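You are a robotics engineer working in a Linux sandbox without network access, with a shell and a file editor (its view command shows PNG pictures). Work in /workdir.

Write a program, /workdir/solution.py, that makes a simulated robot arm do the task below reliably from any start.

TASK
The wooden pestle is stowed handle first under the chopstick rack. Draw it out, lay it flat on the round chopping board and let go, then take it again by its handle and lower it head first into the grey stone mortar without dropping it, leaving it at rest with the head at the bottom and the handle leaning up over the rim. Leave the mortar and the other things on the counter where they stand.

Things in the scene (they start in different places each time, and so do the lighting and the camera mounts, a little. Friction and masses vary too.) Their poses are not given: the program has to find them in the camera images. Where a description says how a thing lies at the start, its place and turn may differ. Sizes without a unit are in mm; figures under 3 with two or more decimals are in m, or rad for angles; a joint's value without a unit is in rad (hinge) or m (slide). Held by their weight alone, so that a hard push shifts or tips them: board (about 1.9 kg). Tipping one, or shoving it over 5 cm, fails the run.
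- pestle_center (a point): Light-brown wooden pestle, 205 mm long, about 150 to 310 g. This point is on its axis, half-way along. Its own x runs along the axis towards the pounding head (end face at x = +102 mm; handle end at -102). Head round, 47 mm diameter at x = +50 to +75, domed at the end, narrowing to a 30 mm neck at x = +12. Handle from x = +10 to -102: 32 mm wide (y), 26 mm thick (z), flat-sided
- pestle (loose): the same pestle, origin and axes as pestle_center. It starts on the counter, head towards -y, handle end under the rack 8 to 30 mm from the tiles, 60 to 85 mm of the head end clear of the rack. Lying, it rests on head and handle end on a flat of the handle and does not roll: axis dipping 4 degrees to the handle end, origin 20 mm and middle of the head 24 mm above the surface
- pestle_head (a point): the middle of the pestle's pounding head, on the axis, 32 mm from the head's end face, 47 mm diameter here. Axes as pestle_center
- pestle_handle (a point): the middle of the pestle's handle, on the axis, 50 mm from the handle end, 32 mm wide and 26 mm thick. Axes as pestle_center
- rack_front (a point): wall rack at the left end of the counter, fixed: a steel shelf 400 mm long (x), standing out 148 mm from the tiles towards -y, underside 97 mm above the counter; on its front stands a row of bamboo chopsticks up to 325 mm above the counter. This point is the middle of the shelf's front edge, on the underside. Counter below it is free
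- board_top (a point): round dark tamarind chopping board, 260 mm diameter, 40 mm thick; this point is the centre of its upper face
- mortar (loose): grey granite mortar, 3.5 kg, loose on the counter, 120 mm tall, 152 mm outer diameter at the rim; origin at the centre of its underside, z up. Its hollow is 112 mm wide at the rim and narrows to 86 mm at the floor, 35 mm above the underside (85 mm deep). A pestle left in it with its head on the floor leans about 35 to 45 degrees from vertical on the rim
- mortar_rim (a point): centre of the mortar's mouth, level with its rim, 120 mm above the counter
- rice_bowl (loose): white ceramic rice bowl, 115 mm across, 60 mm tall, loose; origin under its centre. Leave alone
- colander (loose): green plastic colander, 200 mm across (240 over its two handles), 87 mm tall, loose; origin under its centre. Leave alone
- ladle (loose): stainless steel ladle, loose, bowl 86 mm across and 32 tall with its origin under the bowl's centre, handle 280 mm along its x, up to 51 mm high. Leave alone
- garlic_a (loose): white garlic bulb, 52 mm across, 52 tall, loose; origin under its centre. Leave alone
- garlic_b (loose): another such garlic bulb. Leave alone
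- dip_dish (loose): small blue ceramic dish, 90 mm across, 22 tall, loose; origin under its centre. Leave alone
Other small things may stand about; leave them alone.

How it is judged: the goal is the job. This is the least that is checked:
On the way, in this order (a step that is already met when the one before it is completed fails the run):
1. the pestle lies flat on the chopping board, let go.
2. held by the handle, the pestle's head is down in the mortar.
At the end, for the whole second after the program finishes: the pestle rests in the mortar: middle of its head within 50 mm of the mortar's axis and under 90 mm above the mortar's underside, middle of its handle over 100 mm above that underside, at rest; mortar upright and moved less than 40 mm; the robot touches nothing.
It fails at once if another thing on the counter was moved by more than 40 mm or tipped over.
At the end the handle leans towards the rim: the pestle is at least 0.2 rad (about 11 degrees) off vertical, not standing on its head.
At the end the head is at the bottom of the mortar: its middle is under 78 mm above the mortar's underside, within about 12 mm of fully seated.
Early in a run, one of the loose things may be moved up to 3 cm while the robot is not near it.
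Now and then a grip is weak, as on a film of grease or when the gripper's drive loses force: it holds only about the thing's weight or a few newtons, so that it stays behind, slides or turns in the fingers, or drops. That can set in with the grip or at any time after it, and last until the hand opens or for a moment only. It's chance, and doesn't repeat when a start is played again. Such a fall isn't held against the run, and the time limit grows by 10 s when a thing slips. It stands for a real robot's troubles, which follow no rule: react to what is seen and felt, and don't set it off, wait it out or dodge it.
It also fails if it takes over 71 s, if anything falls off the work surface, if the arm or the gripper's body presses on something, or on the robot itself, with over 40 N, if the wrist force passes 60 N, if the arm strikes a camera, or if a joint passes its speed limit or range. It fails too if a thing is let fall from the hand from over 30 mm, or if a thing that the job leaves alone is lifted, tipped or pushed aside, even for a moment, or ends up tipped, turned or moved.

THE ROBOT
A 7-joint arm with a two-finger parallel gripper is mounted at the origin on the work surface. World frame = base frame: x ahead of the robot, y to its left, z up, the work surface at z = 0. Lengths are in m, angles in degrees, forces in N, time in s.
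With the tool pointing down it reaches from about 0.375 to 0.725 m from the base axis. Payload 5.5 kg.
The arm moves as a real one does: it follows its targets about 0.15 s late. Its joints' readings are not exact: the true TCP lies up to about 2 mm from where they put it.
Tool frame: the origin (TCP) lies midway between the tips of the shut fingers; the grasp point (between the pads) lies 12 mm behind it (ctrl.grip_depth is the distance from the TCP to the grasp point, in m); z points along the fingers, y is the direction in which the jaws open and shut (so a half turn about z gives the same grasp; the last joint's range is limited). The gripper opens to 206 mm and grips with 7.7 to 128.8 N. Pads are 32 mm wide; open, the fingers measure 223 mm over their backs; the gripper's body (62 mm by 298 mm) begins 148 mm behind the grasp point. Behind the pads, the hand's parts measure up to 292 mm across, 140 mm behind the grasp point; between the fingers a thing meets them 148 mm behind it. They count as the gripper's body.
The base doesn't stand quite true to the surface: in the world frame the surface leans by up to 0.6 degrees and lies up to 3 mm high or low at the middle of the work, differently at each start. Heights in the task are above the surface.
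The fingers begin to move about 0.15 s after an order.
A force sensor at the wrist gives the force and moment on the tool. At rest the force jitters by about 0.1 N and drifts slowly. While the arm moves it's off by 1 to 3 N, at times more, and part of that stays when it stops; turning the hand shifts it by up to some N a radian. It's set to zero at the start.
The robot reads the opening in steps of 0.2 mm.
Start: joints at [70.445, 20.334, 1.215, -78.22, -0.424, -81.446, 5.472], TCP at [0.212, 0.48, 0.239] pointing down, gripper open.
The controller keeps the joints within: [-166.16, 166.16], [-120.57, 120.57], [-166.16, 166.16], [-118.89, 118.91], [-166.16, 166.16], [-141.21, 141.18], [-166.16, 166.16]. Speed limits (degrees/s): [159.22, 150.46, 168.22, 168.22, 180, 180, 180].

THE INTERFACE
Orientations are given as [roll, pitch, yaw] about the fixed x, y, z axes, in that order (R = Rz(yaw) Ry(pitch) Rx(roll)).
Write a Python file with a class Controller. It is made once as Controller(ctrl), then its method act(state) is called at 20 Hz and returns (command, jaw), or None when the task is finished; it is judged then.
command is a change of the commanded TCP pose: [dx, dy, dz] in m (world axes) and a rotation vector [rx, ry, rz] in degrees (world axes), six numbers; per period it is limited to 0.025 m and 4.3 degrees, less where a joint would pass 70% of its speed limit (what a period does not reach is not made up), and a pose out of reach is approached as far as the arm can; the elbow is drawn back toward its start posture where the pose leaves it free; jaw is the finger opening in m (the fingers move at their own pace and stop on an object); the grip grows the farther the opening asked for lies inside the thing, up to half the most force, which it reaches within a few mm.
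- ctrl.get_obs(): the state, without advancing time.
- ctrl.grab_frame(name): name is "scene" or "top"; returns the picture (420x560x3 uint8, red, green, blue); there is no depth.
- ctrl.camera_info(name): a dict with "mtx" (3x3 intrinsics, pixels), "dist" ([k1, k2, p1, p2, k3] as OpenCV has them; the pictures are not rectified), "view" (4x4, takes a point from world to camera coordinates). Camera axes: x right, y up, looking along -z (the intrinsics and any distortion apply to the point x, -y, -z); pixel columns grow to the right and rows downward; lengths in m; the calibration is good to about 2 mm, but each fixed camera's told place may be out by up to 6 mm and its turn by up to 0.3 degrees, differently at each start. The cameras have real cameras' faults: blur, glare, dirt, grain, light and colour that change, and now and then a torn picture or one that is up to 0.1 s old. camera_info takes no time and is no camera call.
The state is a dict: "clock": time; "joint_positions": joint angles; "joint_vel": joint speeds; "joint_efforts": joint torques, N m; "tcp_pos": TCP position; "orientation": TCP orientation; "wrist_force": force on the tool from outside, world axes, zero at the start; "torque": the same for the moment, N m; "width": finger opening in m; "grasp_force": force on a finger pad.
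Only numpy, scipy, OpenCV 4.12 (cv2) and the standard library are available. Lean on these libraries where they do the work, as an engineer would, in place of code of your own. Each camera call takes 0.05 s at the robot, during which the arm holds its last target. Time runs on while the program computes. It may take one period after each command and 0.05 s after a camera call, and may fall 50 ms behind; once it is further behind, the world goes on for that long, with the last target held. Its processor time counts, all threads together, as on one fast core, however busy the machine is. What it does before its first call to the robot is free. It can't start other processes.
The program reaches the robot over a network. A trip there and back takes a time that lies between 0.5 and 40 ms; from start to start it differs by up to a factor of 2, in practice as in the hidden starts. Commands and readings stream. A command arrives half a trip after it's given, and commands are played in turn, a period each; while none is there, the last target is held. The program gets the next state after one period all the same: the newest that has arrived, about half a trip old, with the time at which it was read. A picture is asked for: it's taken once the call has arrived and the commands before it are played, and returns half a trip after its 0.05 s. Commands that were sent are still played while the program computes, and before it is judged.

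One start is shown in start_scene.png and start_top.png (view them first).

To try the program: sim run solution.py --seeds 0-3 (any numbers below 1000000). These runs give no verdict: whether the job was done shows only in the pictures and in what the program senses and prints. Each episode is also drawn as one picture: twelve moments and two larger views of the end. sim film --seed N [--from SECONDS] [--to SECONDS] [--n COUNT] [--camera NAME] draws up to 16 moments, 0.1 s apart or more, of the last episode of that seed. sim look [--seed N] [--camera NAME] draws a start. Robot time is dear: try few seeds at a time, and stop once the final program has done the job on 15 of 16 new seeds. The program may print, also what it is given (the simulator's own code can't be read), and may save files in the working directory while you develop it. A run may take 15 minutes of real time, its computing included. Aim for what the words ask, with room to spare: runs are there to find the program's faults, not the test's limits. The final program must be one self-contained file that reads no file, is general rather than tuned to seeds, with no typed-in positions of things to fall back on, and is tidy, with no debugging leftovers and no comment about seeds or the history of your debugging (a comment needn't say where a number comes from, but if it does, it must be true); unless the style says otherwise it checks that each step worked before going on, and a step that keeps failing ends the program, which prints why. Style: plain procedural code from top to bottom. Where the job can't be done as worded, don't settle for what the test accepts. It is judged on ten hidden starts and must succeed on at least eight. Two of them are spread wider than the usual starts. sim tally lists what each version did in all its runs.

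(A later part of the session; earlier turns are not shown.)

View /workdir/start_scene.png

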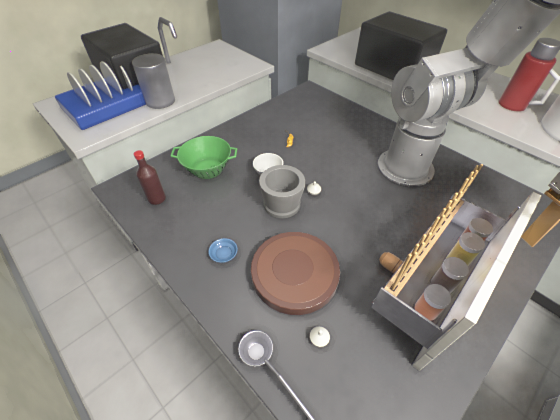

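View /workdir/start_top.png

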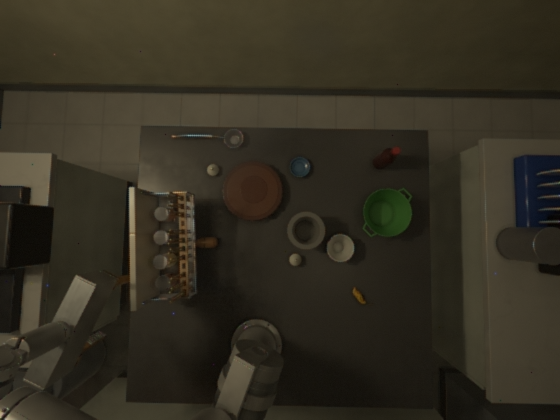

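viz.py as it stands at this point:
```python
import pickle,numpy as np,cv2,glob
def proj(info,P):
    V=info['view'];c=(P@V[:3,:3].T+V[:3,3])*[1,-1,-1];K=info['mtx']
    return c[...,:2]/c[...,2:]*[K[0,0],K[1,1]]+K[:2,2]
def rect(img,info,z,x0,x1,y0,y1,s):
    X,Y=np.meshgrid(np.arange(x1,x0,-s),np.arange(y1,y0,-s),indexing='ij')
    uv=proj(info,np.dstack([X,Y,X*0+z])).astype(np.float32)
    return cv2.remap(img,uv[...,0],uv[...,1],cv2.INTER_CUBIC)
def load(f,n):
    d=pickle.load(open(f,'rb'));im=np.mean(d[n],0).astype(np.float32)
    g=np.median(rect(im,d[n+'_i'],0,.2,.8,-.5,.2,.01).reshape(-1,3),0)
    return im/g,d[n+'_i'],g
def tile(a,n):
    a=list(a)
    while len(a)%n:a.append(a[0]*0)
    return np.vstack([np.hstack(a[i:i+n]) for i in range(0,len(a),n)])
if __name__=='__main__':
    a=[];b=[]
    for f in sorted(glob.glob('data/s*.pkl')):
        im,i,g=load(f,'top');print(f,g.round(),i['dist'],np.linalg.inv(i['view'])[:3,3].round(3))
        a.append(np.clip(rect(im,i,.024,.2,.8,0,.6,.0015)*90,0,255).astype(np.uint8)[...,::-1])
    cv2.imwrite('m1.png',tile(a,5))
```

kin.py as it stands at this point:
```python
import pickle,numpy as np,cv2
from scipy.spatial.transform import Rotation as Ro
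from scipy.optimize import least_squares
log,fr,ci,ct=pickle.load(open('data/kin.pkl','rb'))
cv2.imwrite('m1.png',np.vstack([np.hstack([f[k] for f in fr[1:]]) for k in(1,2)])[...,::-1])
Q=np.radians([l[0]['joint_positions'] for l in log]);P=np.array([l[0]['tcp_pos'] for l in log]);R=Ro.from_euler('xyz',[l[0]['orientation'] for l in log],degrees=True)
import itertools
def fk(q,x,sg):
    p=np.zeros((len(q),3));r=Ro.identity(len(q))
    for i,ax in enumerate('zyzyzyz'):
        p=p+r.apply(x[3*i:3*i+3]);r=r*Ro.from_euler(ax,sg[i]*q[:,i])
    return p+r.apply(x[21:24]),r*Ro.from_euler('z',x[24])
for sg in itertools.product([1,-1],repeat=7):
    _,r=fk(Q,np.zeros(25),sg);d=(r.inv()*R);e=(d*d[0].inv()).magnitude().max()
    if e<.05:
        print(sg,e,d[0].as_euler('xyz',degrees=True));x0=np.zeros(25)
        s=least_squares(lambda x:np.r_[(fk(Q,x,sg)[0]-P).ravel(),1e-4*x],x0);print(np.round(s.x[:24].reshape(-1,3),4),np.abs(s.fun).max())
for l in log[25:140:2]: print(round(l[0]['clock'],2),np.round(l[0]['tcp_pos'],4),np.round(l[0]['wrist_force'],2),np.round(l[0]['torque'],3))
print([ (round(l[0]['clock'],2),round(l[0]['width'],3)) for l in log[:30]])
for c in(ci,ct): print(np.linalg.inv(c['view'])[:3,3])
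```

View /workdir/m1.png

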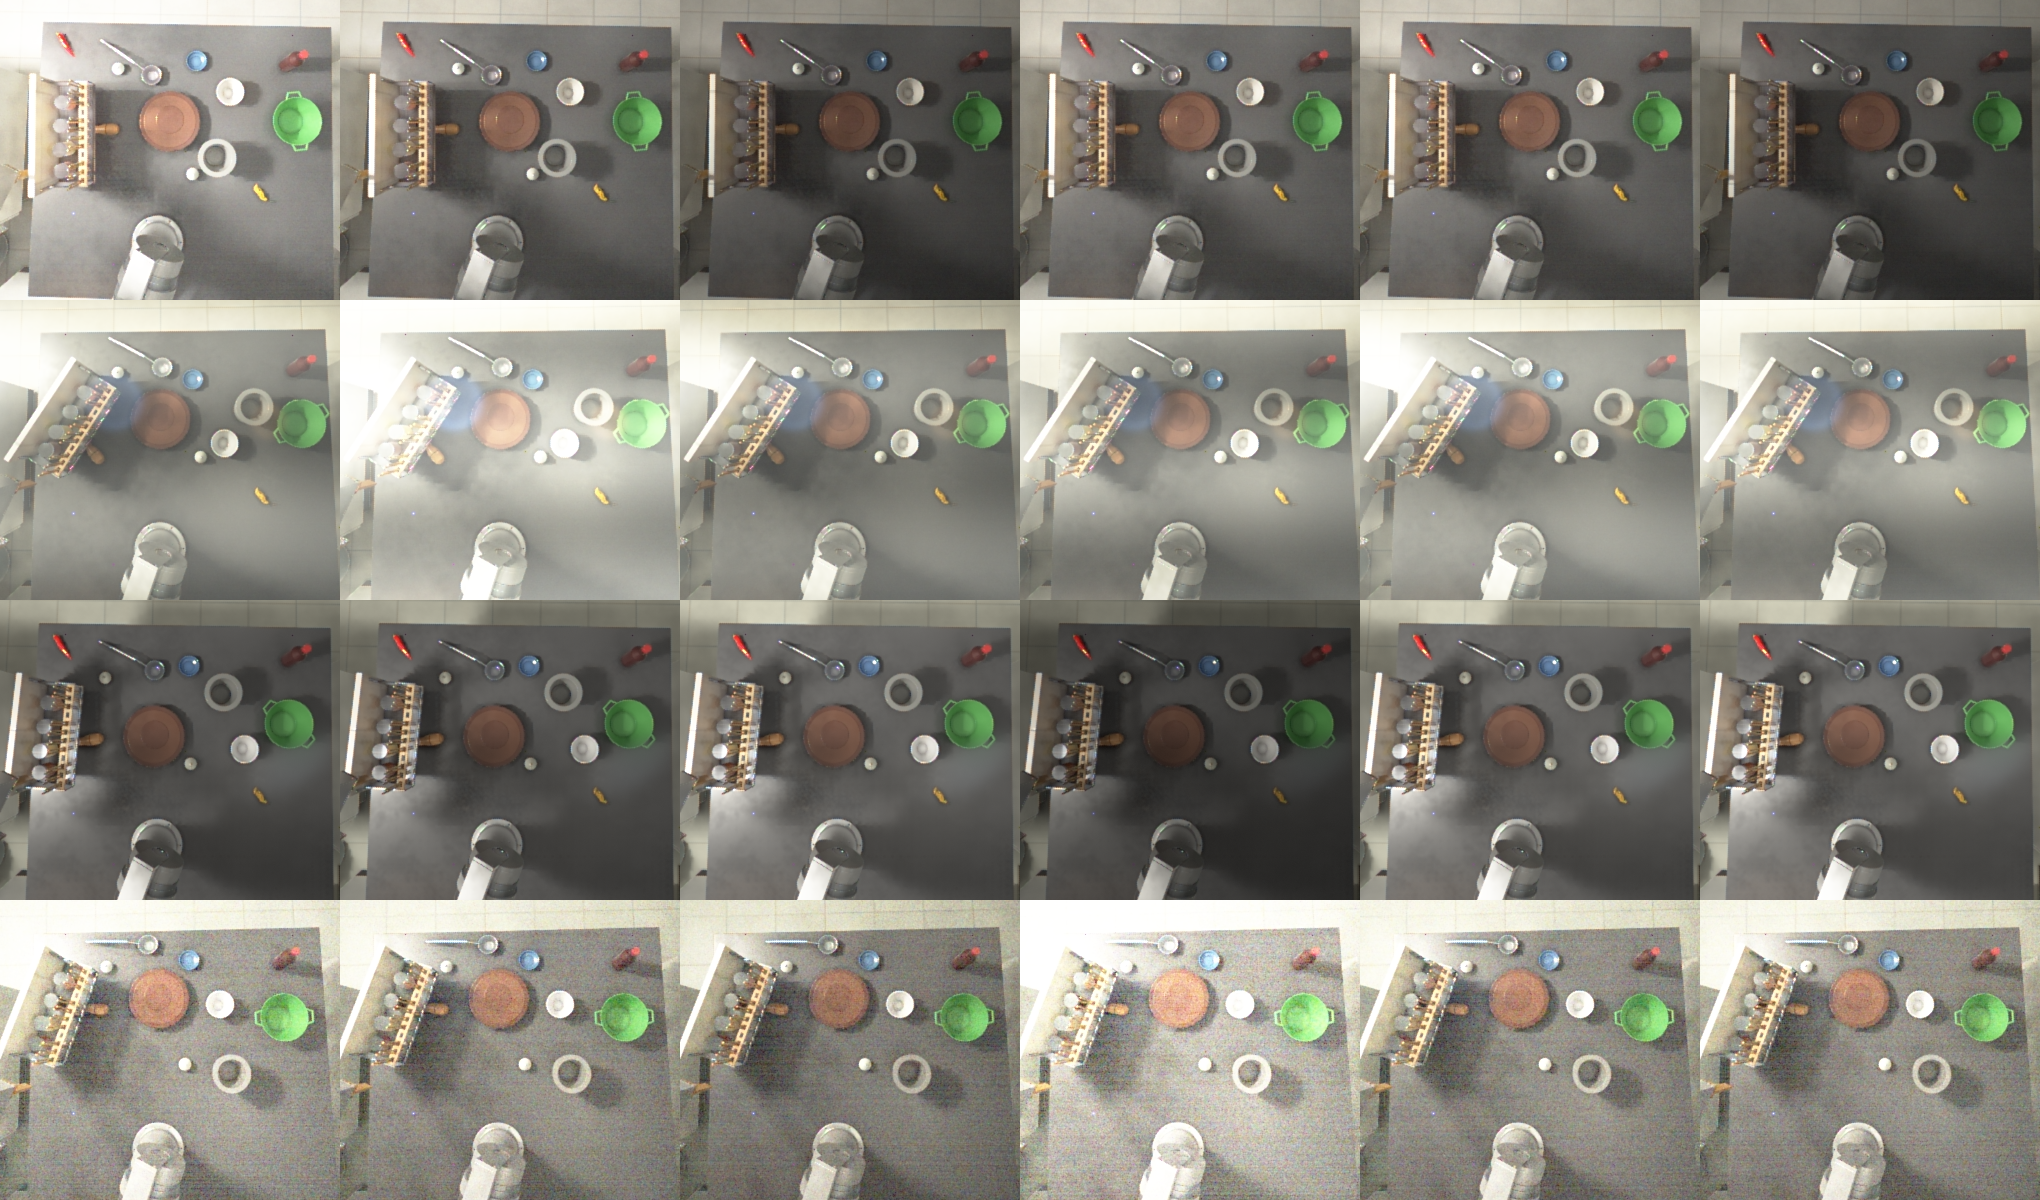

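```bash
cd /workdir; cat > per.py <<'E'
from types import SimpleNamespace
import cv2
import numpy as np
from scipy.optimize import minimize
from scipy.spatial.transform import Rotation
cv2.setNumThreads(1)
UP = np.array([0.0, 0.0, 1.0])
BOARD_RADIUS, BOARD_TOP = 0.130, 0.040
RIM_INNER, RIM_OUTER, RIM_TOP = 0.056, 0.076, 0.120
STRIP_HEIGHT, STRIP_SETBACK = 0.20, 0.018
CELL = 0.004
AREA = (0.10, -0.55, 0.95, 0.55)

def heading(yaw):
    return np.array([np.cos(yaw), np.sin(yaw), 0.0])

def frame(point, yaw=0.0, pitch=0.0):
    T = np.eye(4)
    T[:3, :3] = Rotation.from_euler("ZY", [yaw, pitch]).as_matrix()
    T[:3, 3] = point
    return T

def place(T, points):
    return points @ T[:3, :3].T + T[:3, 3]

def box(x, y, z):
    return np.array([(a, b, c) for a in x for b in y for c in z])

def circle(radius, z, n=32):
    a = np.arange(n) * 2 * np.pi / n
    return np.c_[radius * np.cos(a), radius * np.sin(a), np.full(n, z)]

HEAD_SHAPE = np.vstack([circle(r, x, 12)[:, [2, 0, 1]] for x, r in
    [(0.012, 0.015), (0.050, 0.0235), (0.075, 0.0235), (0.092, 0.020), (0.102, 0.010)]])
HANDLE_SHAPE = np.vstack([box((-0.102, 0.012), (-0.016, 0.016), (-0.007, 0.007)), box((-0.102, 0.012), (-0.009, 0.009), (-0.013, 0.013))])
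BOARD_SHAPE = np.vstack([circle(BOARD_RADIUS, 0), circle(BOARD_RADIUS, BOARD_TOP)])

def mkview(frames, info, shift=np.zeros(3)):
    rgb = np.mean(frames, axis=0, dtype=np.float32)
    if np.any(info["dist"]):
        rgb = cv2.undistort(rgb, info["mtx"], info["dist"])
    P = info["mtx"] @ np.diag([1.0, -1.0, -1.0]) @ info["view"][:3] @ frame(-shift)
    view = SimpleNamespace(P=P, rgb=rgb)
    counter = from_above(view, rgb, 0.0)[25:175:3, 25:190:3]
    view.rgb = rgb / np.maximum(np.median(counter.reshape(-1, 3), axis=0), 1.0)
    return view

def project(view, points):
    q = points @ view.P[:, :3].T + view.P[:, 3]
    return q[..., :2] / q[..., 2:]

def from_above(view, image, z):
    x0, y0, x1, y1 = AREA
    H = view.P @ np.array([[0, CELL, x0], [CELL, 0, y0], [0, 0, z], [0, 0, 1]])
    size = (round((y1 - y0) / CELL), round((x1 - x0) / CELL))
    return cv2.warpPerspective(image, H, size, flags=cv2.INTER_LINEAR | cv2.WARP_INVERSE_MAP)

def peak(score, z):
    i, j = np.unravel_index(np.argmax(score), score.shape)
    return np.array([AREA[0] + i * CELL, AREA[1] + j * CELL, z]), float(score[i, j])

def grid(half):
    u = np.arange(-round(half / CELL), round(half / CELL) + 1) * CELL
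    return np.meshgrid(u, u, indexing="ij")

def silhouette(view, solids, window=(0, 0, 560, 420), fine=1):
    u0, v0, u1, v1 = window
    canvas = np.zeros(((v1 - v0) * fine, (u1 - u0) * fine), np.uint8)
    for solid in solids:
        uv = (project(view, solid) - (u0 - 0.5, v0 - 0.5)) * fine - 0.5
        hull = cv2.convexHull(np.round(uv * 8).astype(np.int32))
        cv2.fillConvexPoly(canvas, hull, 255, shift=3)
    if fine > 1:
        canvas = cv2.resize(canvas, (u1 - u0, v1 - v0), interpolation=cv2.INTER_AREA)
    return canvas.astype(np.float32) / 255

def window_round(view, points, margin):
    uv = project(view, points)
    u0, v0 = np.clip(uv.min(0) - margin, 0, (558, 418)).astype(int)
    u1, v1 = np.clip(uv.max(0) + margin, (u0 + 1, v0 + 1), (560, 420)).astype(int)
    return u0, v0, u1, v1

def crop(image, window):
    return image[window[1]:window[3], window[0]:window[2]]

def climb(score, start, steps, rounds=120):
    simplex = np.vstack([np.zeros(len(steps)), np.eye(len(steps))])
    best = minimize(lambda u: -score(start + u * steps), simplex[0], method="Nelder-Mead",
                    options=dict(initial_simplex=simplex, xatol=0.06, fatol=np.inf, maxfev=rounds))
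    return start + best.x * steps, -best.fun

def find_rack(top):
    tan = np.clip(top.rgb[..., 1] - top.rgb[..., 2], 0, 0.5)
    tan = from_above(top, tan, STRIP_HEIGHT)
    X, Y = grid(0.21)
    found = []
    for yaw in np.radians(np.arange(-60, 61, 2.0)):
        along, across = X * np.cos(yaw) + Y * np.sin(yaw), (Y * np.cos(yaw) - X * np.sin(yaw)) / 0.011
        kernel = (abs(along) < 0.195) * (np.exp(-across ** 2) - 0.7 * np.exp(-(across + 2) ** 2) - 0.3 * np.exp(-(across - 2) ** 2))
        score = cv2.filter2D(tan, -1, (kernel / abs(kernel).sum()).astype(np.float32), borderType=cv2.BORDER_CONSTANT)
        score[:, :round(-AREA[1] / CELL)] = 0
        found.append((*peak(score, 0.0), yaw))
    point, score, yaw = max(found, key=lambda f: f[1])
    return frame(point - STRIP_SETBACK * heading(yaw + np.pi / 2), yaw), score

def rack_solids(rack):
    return [place(rack, box((-0.205, 0.205), (-0.002, 0.15), (0.097, 0.21))),
            place(rack, box((-0.205, 0.205), (0.004, 0.04), (0.2, 0.33))),
            place(rack, box((-0.22, 0.22), (0.145, 0.175), (0.0, 0.35)))]

def redness(view):
    return view.rgb[..., 0] - view.rgb[..., 1]

def find_board(view, hidden, guess=None):
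    red = redness(view)
    seen = 1 - silhouette(view, hidden)
    if guess is None:
        r = np.hypot(*grid(0.16))
        kernel = (r < BOARD_RADIUS) / (r < BOARD_RADIUS).sum() - 0.5*((r > BOARD_RADIUS) & (r < 0.16)) / ((r > BOARD_RADIUS) & (r < 0.16)).sum()
        guess, _ = peak(cv2.filter2D(from_above(view, np.clip(red, 0, 0.4) * seen, BOARD_TOP), -1, kernel), 0.0)
    window = window_round(view, BOARD_SHAPE + guess, 12)
    red = crop(cv2.GaussianBlur(red, (0, 0), 0.8) / (view.rgb[..., 0] + 0.3), window); seen = crop(seen, window)
    level = np.median(red[silhouette(view, [BOARD_SHAPE + guess], window) * seen > 0])
    evidence = (np.clip(red / level, 0, 0.8) - 0.4) * seen
    xy, s = climb(lambda p: (silhouette(view, [BOARD_SHAPE + (*p, 0)], window, 3) * evidence).sum(), guess[:2], np.full(2, 0.006))
    return np.r_[xy, 0.0], level

def rim_scores(view):
    grey = np.log(view.rgb.min(axis=2) + 0.2)
    grey = cv2.GaussianBlur(from_above(view, grey, RIM_TOP), (0, 0), 0.8)
    gx, gy = cv2.Sobel(grey, -1, 0, 1) / 8, cv2.Sobel(grey, -1, 1, 0) / 8
    size = np.hypot(gx, gy) + 0.02
    X, Y = grid(0.09)
    r = np.hypot(X, Y) + 1e-9
    scores = []
    for radius, sign in ((RIM_OUTER, -1), (RIM_INNER, 1)):
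        ring = np.exp(-((r - radius) / 0.003) ** 2)
        ring *= sign / ring.sum()
        scores.append(cv2.filter2D(gx / size, -1, ring * X / r) + cv2.filter2D(gy / size, -1, ring * Y / r))
    return scores
E
cat > t1.py <<'E'
from per import *
import pickle,glob,time
from viz import tile
a=[];b=[]
for f in sorted(glob.glob('data/s*.pkl')):
    d=pickle.load(open(f,'rb'));t=time.process_time()
    V=[mkview(d[n][:4],d[n+'_i']) for n in('top','scene')]
    rack,rs=find_rack(V[0]);t1=time.process_time()-t
    b0,l0=find_board(V[0],rack_solids(rack));b1,l1=find_board(V[1],rack_solids(rack),b0)
    S=[rim_scores(v) for v in V];M=[peak(s[0]+s[1],0) for s in S]
    second=[]
    for s,m in zip(S,M):
        q=s[0]+s[1];i,j=np.unravel_index(q.argmax(),q.shape);o=(s[0][i,j],s[1][i,j]);q[i-8:i+9,j-8:j+9]=0;second+=[*o,q.max()]
    print(f[5:8],round(rs,3),b0[:2].round(3),((b1-b0)[:2]*1e3).round(),M[0][0][:2].round(3),((M[1][0]-M[0][0])[:2]*1e3).round(),np.round(second,2),round(t1,2),round(time.process_time()-t,2))
    for v,bb,m,L in zip(V,(b0,b1),M,(a,b)):
        im=cv2.resize(np.clip(v.rgb*90,0,255).astype(np.uint8)[...,::-1],None,fx=2,fy=2)
        for s in rack_solids(rack)+[BOARD_SHAPE+bb,circle(RIM_OUTER,.12)+m[0],circle(RIM_INNER,.12)+m[0]]:
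            cv2.polylines(im,[cv2.convexHull(np.round((project(v,s)*2+.5)*8).astype(np.int32))],True,(0,255,0),1,shift=3)
        L.append(im[240:640,200:800] if L is a else im[250:840,420:1120])
cv2.imwrite('m1.png',tile(a[:12],3));cv2.imwrite('m2.png',tile(b[:9],3))
E
python3 t1.py
```

View /workdir/m1.png

View /workdir/m2.png

```text
s00 0.08 [0.686 0.01 ] [-16.  -4.] [ 0.584 -0.226] [-12.  -4.] [0.85 0.73 0.67 0.57 0.66 0.55] 0.88 1.07
s01 0.091 [ 0.422 -0.141] [ 8. -6.] [ 0.476 -0.462] [12.  0.] [0.85 0.72 0.57 0.78 0.59 0.63] 0.7 0.85
s02 0.119 [0.507 0.021] [-5. 10.] [ 0.524 -0.302] [-4. 16.] [0.88 0.7  0.61 0.5  0.62 0.63] 0.81 0.97
s03 0.093 [ 0.511 -0.043] [2. 4.] [ 0.368 -0.238] [ 8. 12.] [0.86 0.72 0.61 0.77 0.44 0.56] 0.89 1.04
s04 0.118 [ 0.465 -0.044] [-5. -4.] [ 0.596 -0.274] [ 0. -4.] [0.86 0.7  0.69 0.8  0.58 0.58] 0.96 1.11
s05 0.091 [0.454 0.014] [ 1. -3.] [ 0.604 -0.198] [ 4. -4.] [0.84 0.79 0.61 0.81 0.72 0.65] 1.02 1.16
s06 0.109 [0.601 0.009] [1. 2.] [ 0.62 -0.35] [4. 4.] [0.82 0.79 0.72 0.84 0.78 0.58] 0.96 1.11
s07 0.103 [ 0.456 -0.045] [-8.  6.] [ 0.516 -0.318] [-4.  8.] [0.86 0.71 0.66 0.79 0.62 0.54] 0.96 1.1
s08 0.113 [ 0.521 -0.043] [3. 4.] [ 0.556 -0.282] [4. 0.] [0.86 0.72 0.66 0.66 0.61 0.63] 1.12 1.27
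s09 0.054 [ 0.642 -0.016] [-7.  4.] [ 0.324 -0.302] [-4.  4.] [0.82 0.76 0.7  0.81 0.72 0.62] 0.97 1.12
s10 0.125 [0.462 0.04 ] [-3.  5.] [ 0.388 -0.23 ] [0. 4.] [0.85 0.77 0.6  0.82 0.64 0.56] 0.95 1.1
s11 0.048 [ 0.538 -0.011] [7. 6.] [ 0.58  -0.386] [8. 0.] [0.77 0.57 0.68 0.79 0.61 0.66] 0.89 1.05
s12 0.069 [ 0.491 -0.015] [ 4. -2.] [ 0.6   -0.234] [ 0. -4.] [0.82 0.81 0.62 0.8  0.65 0.55] 0.83 0.97
s13 0.083 [ 0.467 -0.013] [-8. -2.] [ 0.512 -0.33 ] [-8.  0.] [0.85 0.77 0.65 0.65 0.72 0.69] 0.78 0.93
s14 0.097 [ 0.643 -0.1  ] [4. 1.] [ 0.576 -0.318] [4. 4.] [0.87 0.78 0.63 0.84 0.72 0.67] 0.91 1.05
s15 0.092 [ 0.456 -0.077] [1. 2.] [ 0.612 -0.362] [4. 8.] [0.87 0.8  0.67 0.82 0.71 0.79] 0.91 1.05
s16 0.08 [ 0.614 -0.033] [ 3. 11.] [ 0.596 -0.254] [ 4. 12.] [0.85 0.76 0.71 0.58 0.68 0.53] 0.89 1.04
s17 0.118 [0.453 0.025] [ 6. -7.] [ 0.632 -0.254] [12. -4.] [0.87 0.74 0.7  0.81 0.67 0.62] 0.86 1.0
s18 0.088 [ 0.599 -0.068] [-0.  2.] [ 0.496 -0.398] [0. 8.] [0.85 0.7  0.55 0.78 0.62 0.62] 0.84 0.99
s19 0.082 [ 0.471 -0.078] [-10.  -2.] [ 0.66  -0.218] [-4. -4.] [0.86 0.71 0.75 0.84 0.69 0.48] 0.8 0.95
```

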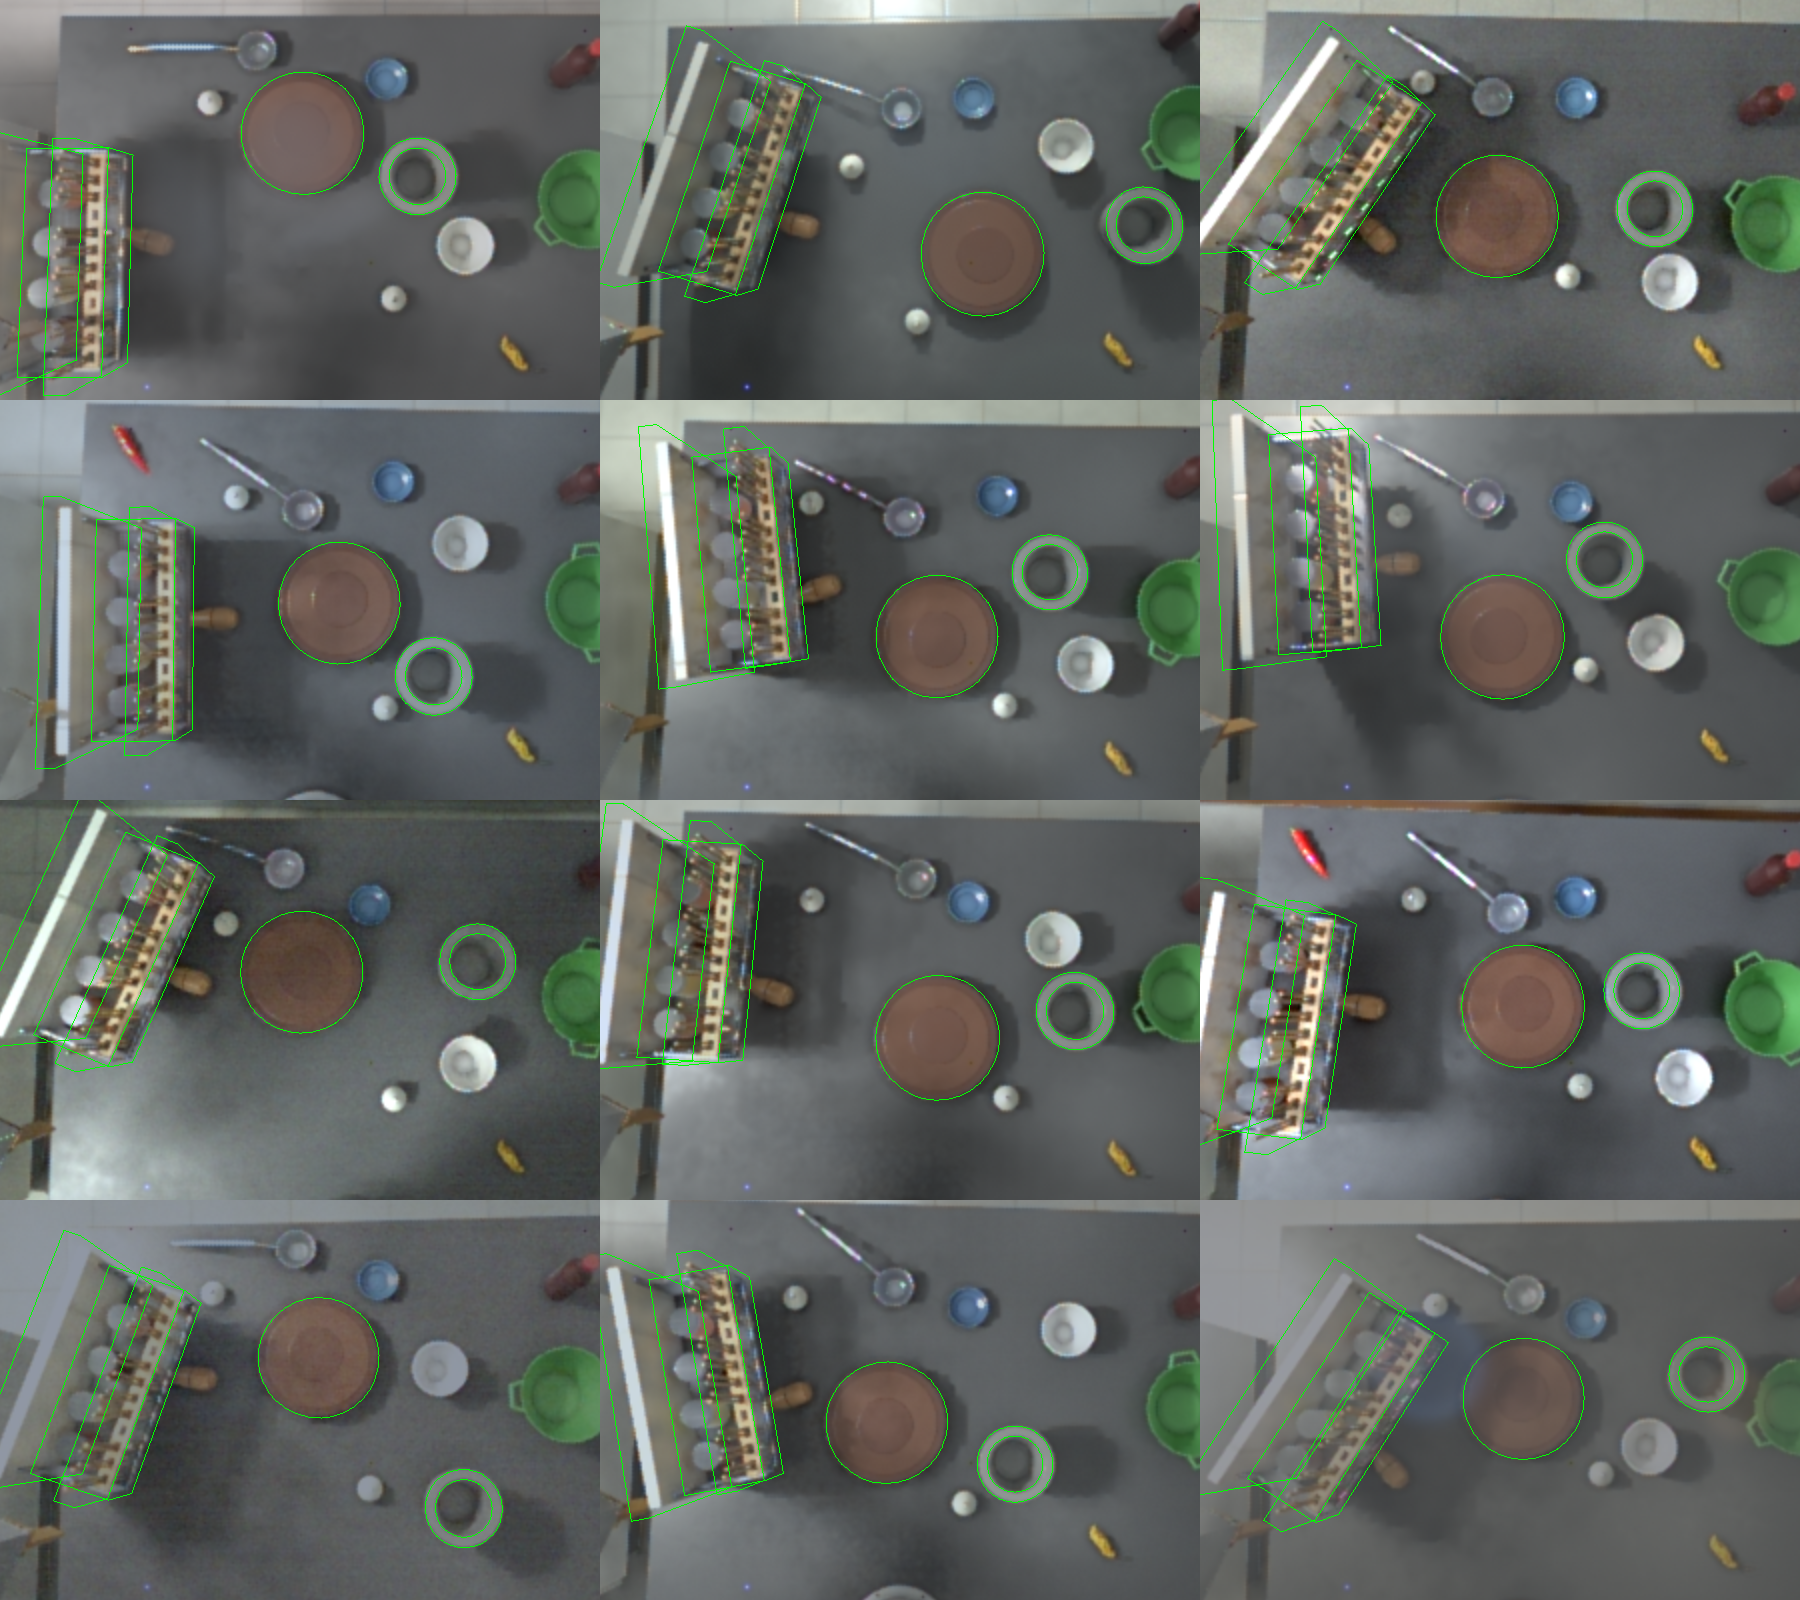

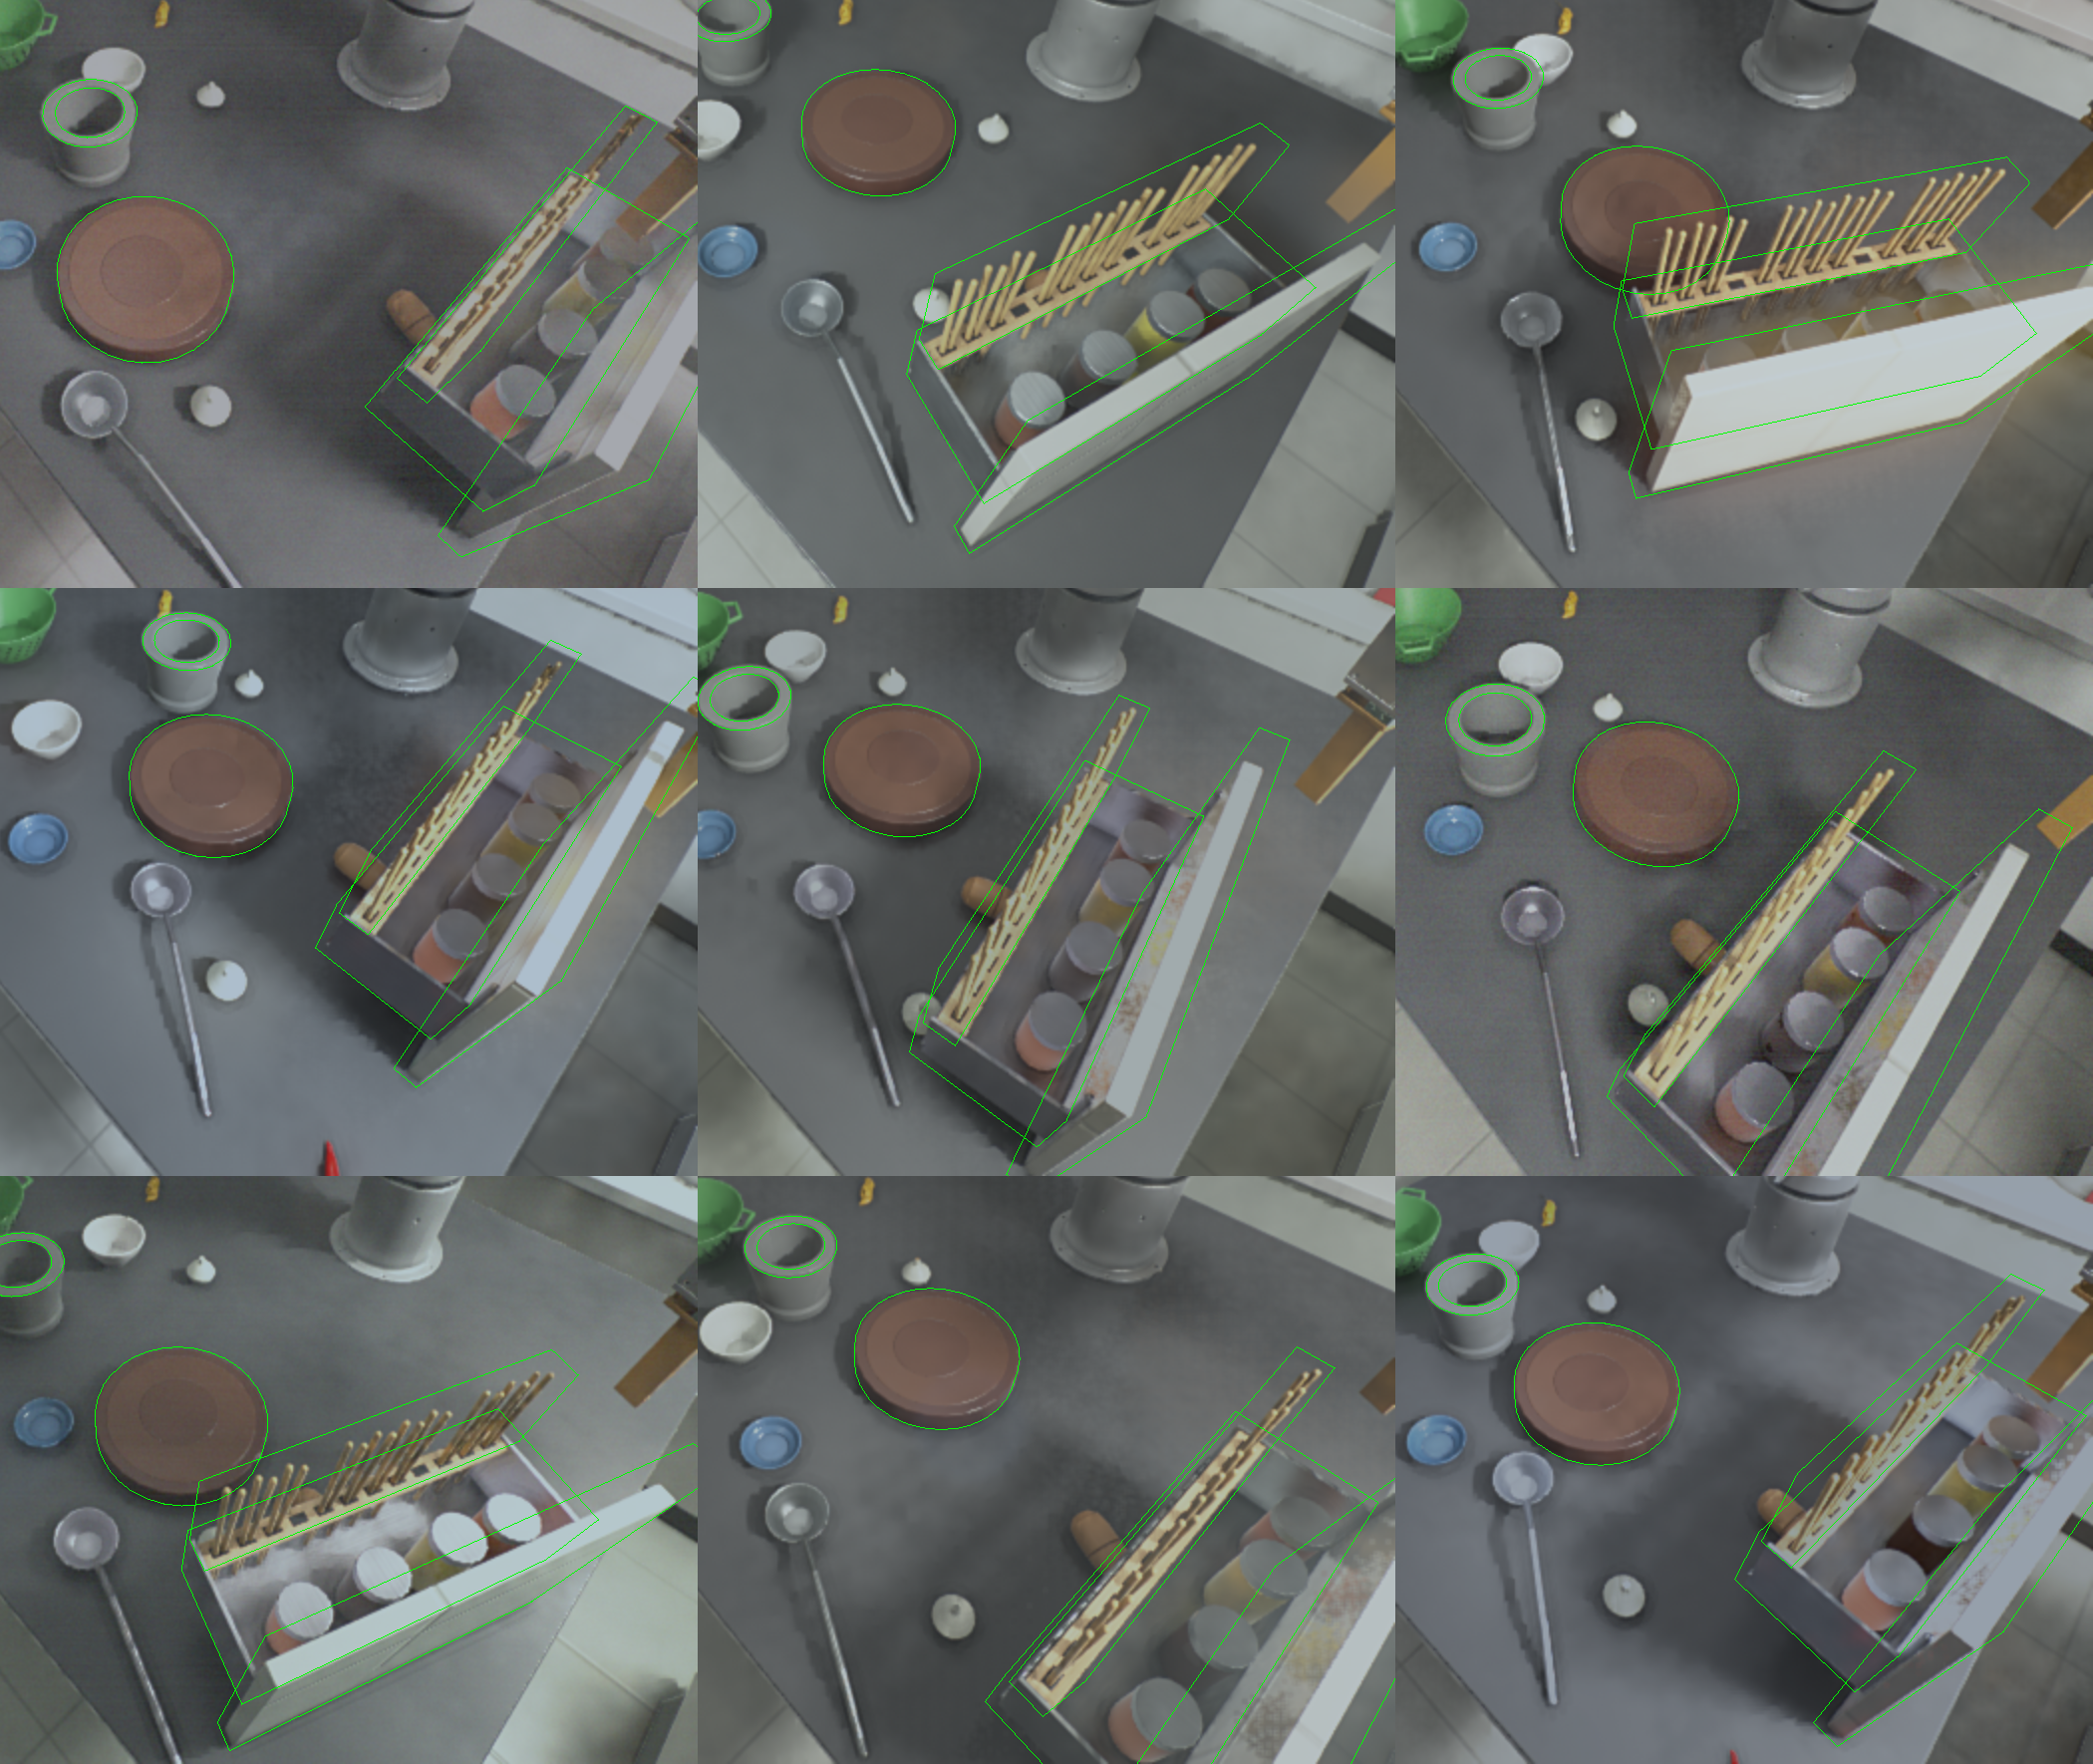

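```bash
cd /workdir; cat > plan.py <<'E'
from per import *
from scipy.interpolate import CubicSpline
SHOULDER_HEIGHT, UPPER_ARM, FOREARM, HAND_LENGTH, ARM_OFFSET = 0.333, 0.458, 0.365, 0.458, 0.047
FLIP = np.diag([1.0, -1.0, -1.0])
PESTLE_X = np.array([-0.092, -0.07, -0.05, -0.03, -0.01, 0.012, 0.03, 0.05, 0.078])
PESTLE_R = np.array([0.014] * 5 + [0.015, 0.02, 0.0235, 0.0235])
HAND_POINTS = np.vstack([box((-0.016, 0.016), (-0.05, 0.05), (-0.012, 0.04, 0.09)),
                         box((-0.031, 0.031), np.linspace(-0.149, 0.149, 7), (0.14, 0.2, 0.26)),
                         box((-0.04, 0.04), (-0.04, 0.04), (0.32,)), box((-0.08, 0.08), (-0.08, 0.08), (0.4,))])
POSE_SCALE = np.array([1, 1, 1, 0.2, 0.35, 0.5])

def turns(poses):
    return Rotation.from_euler("ZYX", poses[..., 3:]).as_matrix()

def arm_joints(poses, R):
    wrist = poses[:, :3] + HAND_LENGTH * R[:, :, 2]
    out = np.sqrt(np.maximum(wrist[:, 0] ** 2 + wrist[:, 1] ** 2 - ARM_OFFSET ** 2, 1e-4))
    rise = wrist[:, 2] - SHOULDER_HEIGHT
    span = np.hypot(out, rise)
    base = np.arctan2(wrist[:, 1], wrist[:, 0]) + np.arctan2(ARM_OFFSET, out)
    elbow = np.arccos(np.clip((span ** 2 - UPPER_ARM ** 2 - FOREARM ** 2) / (2 * UPPER_ARM * FOREARM), -1, 1))
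    shoulder = np.arctan2(out, rise) - np.arctan2(FOREARM * np.sin(elbow), UPPER_ARM + FOREARM * np.cos(elbow))
    M = Rotation.from_euler("ZY", np.c_[base, shoulder + elbow]).as_matrix().transpose(0, 2, 1) @ R @ FLIP
    roll, bend = np.arctan2(M[:, 1, 2], M[:, 0, 2]), np.arccos(np.clip(M[:, 2, 2], -1, 1))
    rough = base - poses[:, 3]
    last = rough + wrap(np.arctan2(-M[:, 2, 1], M[:, 2, 0]) - rough)
    return np.c_[base, shoulder, elbow, roll, bend, last], span

def wrap(angle):
    return (angle + np.pi) % (2 * np.pi) - np.pi

def box_distance(points, low, high):
    d = np.maximum(np.subtract(low, points), points - high)
    return np.linalg.norm(np.maximum(d, 0), axis=-1) + np.minimum(d.max(axis=-1), 0)

def post_distance(points, centre, radius, top):
    side = np.hypot(points[..., 0] - centre[0], points[..., 1] - centre[1]) - radius
    above = points[..., 2] - top
    return np.hypot(np.maximum(side, 0), np.maximum(above, 0)) + np.minimum(np.maximum(side, above), 0)

def short(value, least):
    lack = np.maximum(least - value, 0) * 100
    return (lack ** 2).reshape(len(lack), -1).max(axis=1) 

def trouble(job, poses, grip=None, floor=-1.0, parts=False):
    R = turns(poses)
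    joints, span = arm_joints(poses, R)
    cost = [short(span, 0.445) * 2, short(-span, -0.785),
            short(0.2 * joints[:, 4], 0.2 * np.radians(25)), short(-0.2 * joints[:, 4], -0.2 * np.radians(128)),
            short(-0.2 * abs(joints[:, 5]), -0.2 * np.radians(150))]
    to_rack = np.linalg.inv(job.rack)
    hand = HAND_POINTS @ R.transpose(0, 2, 1) + poses[:, None, :3]
    cost += [short(box_distance(place(to_rack, hand), (-0.215, 0, -1), (0.215, 0.17, 0.335)), 0.03),
             short(post_distance(hand, job.mortar, RIM_OUTER, RIM_TOP), 0.015),
             short(post_distance(hand, (0, 0), 0.17, 2), 0.03),
             short(hand[..., 2], floor)]
    if grip is not None:
        axis = (PESTLE_X[:, None] * grip[:3, 0] + grip[:3, 3]) @ R.transpose(0, 2, 1) + poses[:, None, :3]
        cost += [6 * short(box_distance(place(to_rack, axis), (-0.215, 0, 0.097), (0.215, 0.17, 0.335)) - PESTLE_R, 0.012),
                 6 * short(box_distance(place(to_rack, axis), (-0.215, 0.148, -1), (0.215, 0.3, 0.335)) - PESTLE_R, 0.004),
                 3 * short(post_distance(axis, job.mortar, RIM_OUTER, RIM_TOP) - PESTLE_R, 0.025),
                 short(axis[..., 2] - PESTLE_R, floor)]
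    return np.array(cost).T if parts else sum(cost)

def plan_path(job, corners, grip=None, floor=0.1, n=20):
    corners = np.array(corners)
    length = np.r_[0, np.cumsum(np.linalg.norm(np.diff(corners, axis=0) * POSE_SCALE, axis=1) + 1e-6)]
    path = np.array([np.interp(np.linspace(0, length[-1], n), length, c) for c in corners.T]).T * POSE_SCALE * 100
    nudges = np.vstack([np.zeros(6), np.eye(6) * 1e-3])
    pull = n / max(length[-1] * 100, 1)
    def cost(inner):
        path[1:-1] = inner.reshape(-1, 6)
        c = trouble(job, ((path[1:-1] + nudges[:, None]) / POSE_SCALE / 100).reshape(-1, 6), grip, floor).reshape(7, -1)
        step, bend = np.diff(path, axis=0), np.diff(path, 2, axis=0)
        padded = np.pad(bend, ((1, 1), (0, 0)))
        slope = (c[1:] - c[0]).T / 1e-3 - 2 * 0.15 * pull * bend + 2 * 0.5 * pull * np.diff(padded, 2, axis=0)
        return c[0].sum() + pull * (0.15 * (step ** 2).sum() + 0.5 * (bend ** 2).sum()), slope.ravel()
    best = minimize(cost, path[1:-1].ravel(), jac=True, method="L-BFGS-B", options=dict(maxiter=80, ftol=1e-5))
    path[1:-1] = best.x.reshape(-1, 6)
    return path / POSE_SCALE / 100

def warmth(view):
    return view.rgb[..., 0] - view.rgb[..., 2]

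def lying(x, y, yaw, z=0):
    return frame((x, y, z + 0.020), yaw, np.radians(-4))

def find_head(job, views):
    masks = [1 - silhouette(v, rack_solids(job.rack) + [BOARD_SHAPE * 1.04 + job.board]) for v in views]
    top = views[0]
    w = from_above(top, np.clip(warmth(top), 0, .8) * masks[0], 0.024)
    r = np.hypot(*grid(0.045)); k = (r < 0.024) / (r < 0.024).sum() - .5 * (r > 0.032) / (r > 0.032).sum()
    s = cv2.filter2D(w, -1, k)
    X, Y = np.meshgrid(AREA[0] + np.arange(s.shape[0]) * CELL, AREA[1] + np.arange(s.shape[1]) * CELL, indexing='ij')
    L = place(np.linalg.inv(job.rack), np.dstack([X, Y, 0 * X]))
    s[(abs(L[..., 0]) > .2) | (L[..., 1] > 0) | (L[..., 1] < -.12)] = 0
    p, _ = peak(s, 0)
    yaw = np.arctan2(job.rack[1, 0], job.rack[0, 0]) - np.pi / 2
    T = lambda u: lying(*(u[:2] - 0.065 * heading(u[2])[:2]), u[2])
    u0 = np.r_[p[:2], yaw]
    wins = [window_round(v, place(T(u0), np.vstack([HEAD_SHAPE, HANDLE_SHAPE])), 12) for v in views]
    def score(u):
        tot = 0
        for v, m, win in zip(views, masks, wins):
            s = silhouette(v, [place(T(u), HEAD_SHAPE), place(T(u), HANDLE_SHAPE)], win, 4); m = crop(m, win); f = crop(warmth(v), win)
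            tot += max((s * m * f).sum(), 0) ** 2 / ((s * s * m).sum() + 5)
        return tot
    u, sc = climb(score, u0, np.array([.005, .005, .15]))
    return T(u), u
E
cat > t2.py <<'E'
from plan import *
import pickle,glob,time
np.set_printoptions(suppress=True,linewidth=200)
log=pickle.load(open('data/kin.pkl','rb'))[0]
for st,_ in log[::25]:
    R=Rotation.from_euler('xyz',st['orientation'],degrees=True).as_matrix()@FLIP
    q=np.r_[st['tcp_pos']+.0115*R[:,2],Rotation.from_matrix(R).as_euler('ZYX')][None]
    print(np.degrees(arm_joints(q,turns(q))[0][0]).round(),st['joint_positions'].round())
J=[]
for f in sorted(glob.glob('data/s*.pkl')):
    d=pickle.load(open(f,'rb'))
    V=[mkview(d[n][:4],d[n+'_i']) for n in('top','scene')]
    job=SimpleNamespace();job.rack,_=find_rack(V[0]);job.board,_=find_board(V[0],rack_solids(job.rack));job.mortar=peak(sum(rim_scores(V[0])),0)[0]
    b1,_=find_board(V[1],rack_solids(job.rack),job.board);V[1]=mkview(d['scene'][:4],d['scene_i'],job.board-b1)
    T,u=find_head(job,V);T0,u0=find_head(job,V[:1]);job.T=T;job.u=u;J.append(job)
    L=np.linalg.inv(job.rack)@T
    print(f[5:8],u[:2].round(3),np.degrees(u[2]).round(),((u0-u)*[1e3,1e3,57]).round(),'radial',np.hypot(*u[:2]).round(3),'rel yaw',np.degrees(np.arctan2(L[1,0],L[0,0])).round()+90,'tip',place(L,np.array([.102,0,0])).round(3))
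pickle.dump(J,open('data/jobs.pk','wb'))
E
python3 t2.py
```

```text
[71. 21. 78.  0. 82.  5.] [ 70.  20.   1. -78.  -0. -81.   5.]
[ 71.  22.  50.   0. 108.   5.] [  68.   20.    7.  -52.   -2. -107.    7.]
[ 65.  17.  58.  -0. 105.  -6.] [  62.   16.    4.  -60.   -1. -105.   -5.]
[ 32.   9.  70.  -0. 101. -53.] [  36.   10.   -6.  -69.    1. -101.  -54.]
[ 18.  13.  66.   0. 101. -72.] [  22.   14.   -5.  -65.    1. -101.  -73.]
[ -11.   17.   98.   30.   73. -111.] [  -6.   19.   -8.  -92.   31.  -79. -111.]
[ -0.  16.  91.  13.  74. -84.] [  3.  17.  -5. -88.  14. -77. -85.]
[ 18.  37.  64. -20. 101. -42.] [ 20.  38.  -5. -66. -17. -97. -43.]
[  3.  18.  84. -11.  81. -31.] [ 11.  21. -13. -83.  -6. -79. -35.]
[-30.  -4. 112.  16.  51. -38.] [  -7.    1.  -23. -105.   16.  -53.  -37.]
s00 [0.453 0.319] -105.0 [ 2.  6. -2.] radial 0.555 rel yaw -15.0 tip [ 0.016 -0.064  0.027]
s01 [0.49  0.247] -104.0 [0. 0. 0.] radial 0.548 rel yaw 4.0 tip [-0.061 -0.064  0.027]
s02 [0.456 0.273] -130.0 [0. 0. 0.] radial 0.531 rel yaw -8.0 tip [-0.083 -0.068  0.027]
s03 [0.472 0.215] -88.0 [ 0. -2.  1.] radial 0.519 rel yaw 0.0 tip [ 0.018 -0.074  0.027]
s04 [0.565 0.209] -67.0 [ 0. -3. -2.] radial 0.602 rel yaw 15.0 tip [-0.048 -0.063  0.027]
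s05 [0.61  0.229] -91.0 [ 2. -1.  3.] radial 0.652 rel yaw -5.0 tip [-0.041 -0.073  0.027]
s06 [0.576 0.244] -113.0 [0. 0. 0.] radial 0.625 rel yaw -1.0 tip [-0.016 -0.066  0.027]
s07 [0.542 0.306] -107.0 [-2.  2. -1.] radial 0.623 rel yaw -15.0 tip [-0.069 -0.068  0.027]
s08 [0.513 0.287] -96.0 [-1.  1. -4.] radial 0.588 rel yaw 0.0 tip [ 0.042 -0.065  0.027]
s09 [0.603 0.244] -101.0 [0. 0. 0.] radial 0.65 rel yaw 9.0 tip [ 0.061 -0.068  0.027]
s10 [0.517 0.241] -71.0 [-1.  1. -3.] radial 0.57 rel yaw 7.0 tip [-0.042 -0.071  0.027]
s11 [0.381 0.271] -135.0 [0. 0. 0.] radial 0.468 rel yaw -13.0 tip [-0.102 -0.07   0.027]
s12 [0.55 0.24] -81.0 [-0.  0. -0.] radial 0.6 rel yaw 3.0 tip [-0.037 -0.069  0.027]
s13 [0.551 0.257] -79.0 [ 0.  1. -1.] radial 0.608 rel yaw 3.0 tip [-0.031 -0.072  0.027]
s14 [0.551 0.228] -73.0 [-0.  1.  1.] radial 0.597 rel yaw 9.0 tip [ 0.071 -0.069  0.027]
s15 [0.491 0.248] -94.0 [0. 0. 0.] radial 0.55 rel yaw 8.0 tip [-0.055 -0.069  0.027]
s16 [0.498 0.212] -62.0 [-1.  1.  0.] radial 0.541 rel yaw 12.0 tip [ 0.004 -0.068  0.027]
s17 [0.433 0.282] -77.0 [-1. -1. -1.] radial 0.517 rel yaw 17.0 tip [-0.001 -0.07   0.027]
s18 [0.458 0.295] -106.0 [0. 0. 0.] radial 0.545 rel yaw 4.0 tip [-0.06  -0.062  0.027]
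s19 [0.418 0.299] -93.0 [0. 0. 0.] radial 0.514 rel yaw 9.0 tip [-0.051 -0.07   0.027]
```

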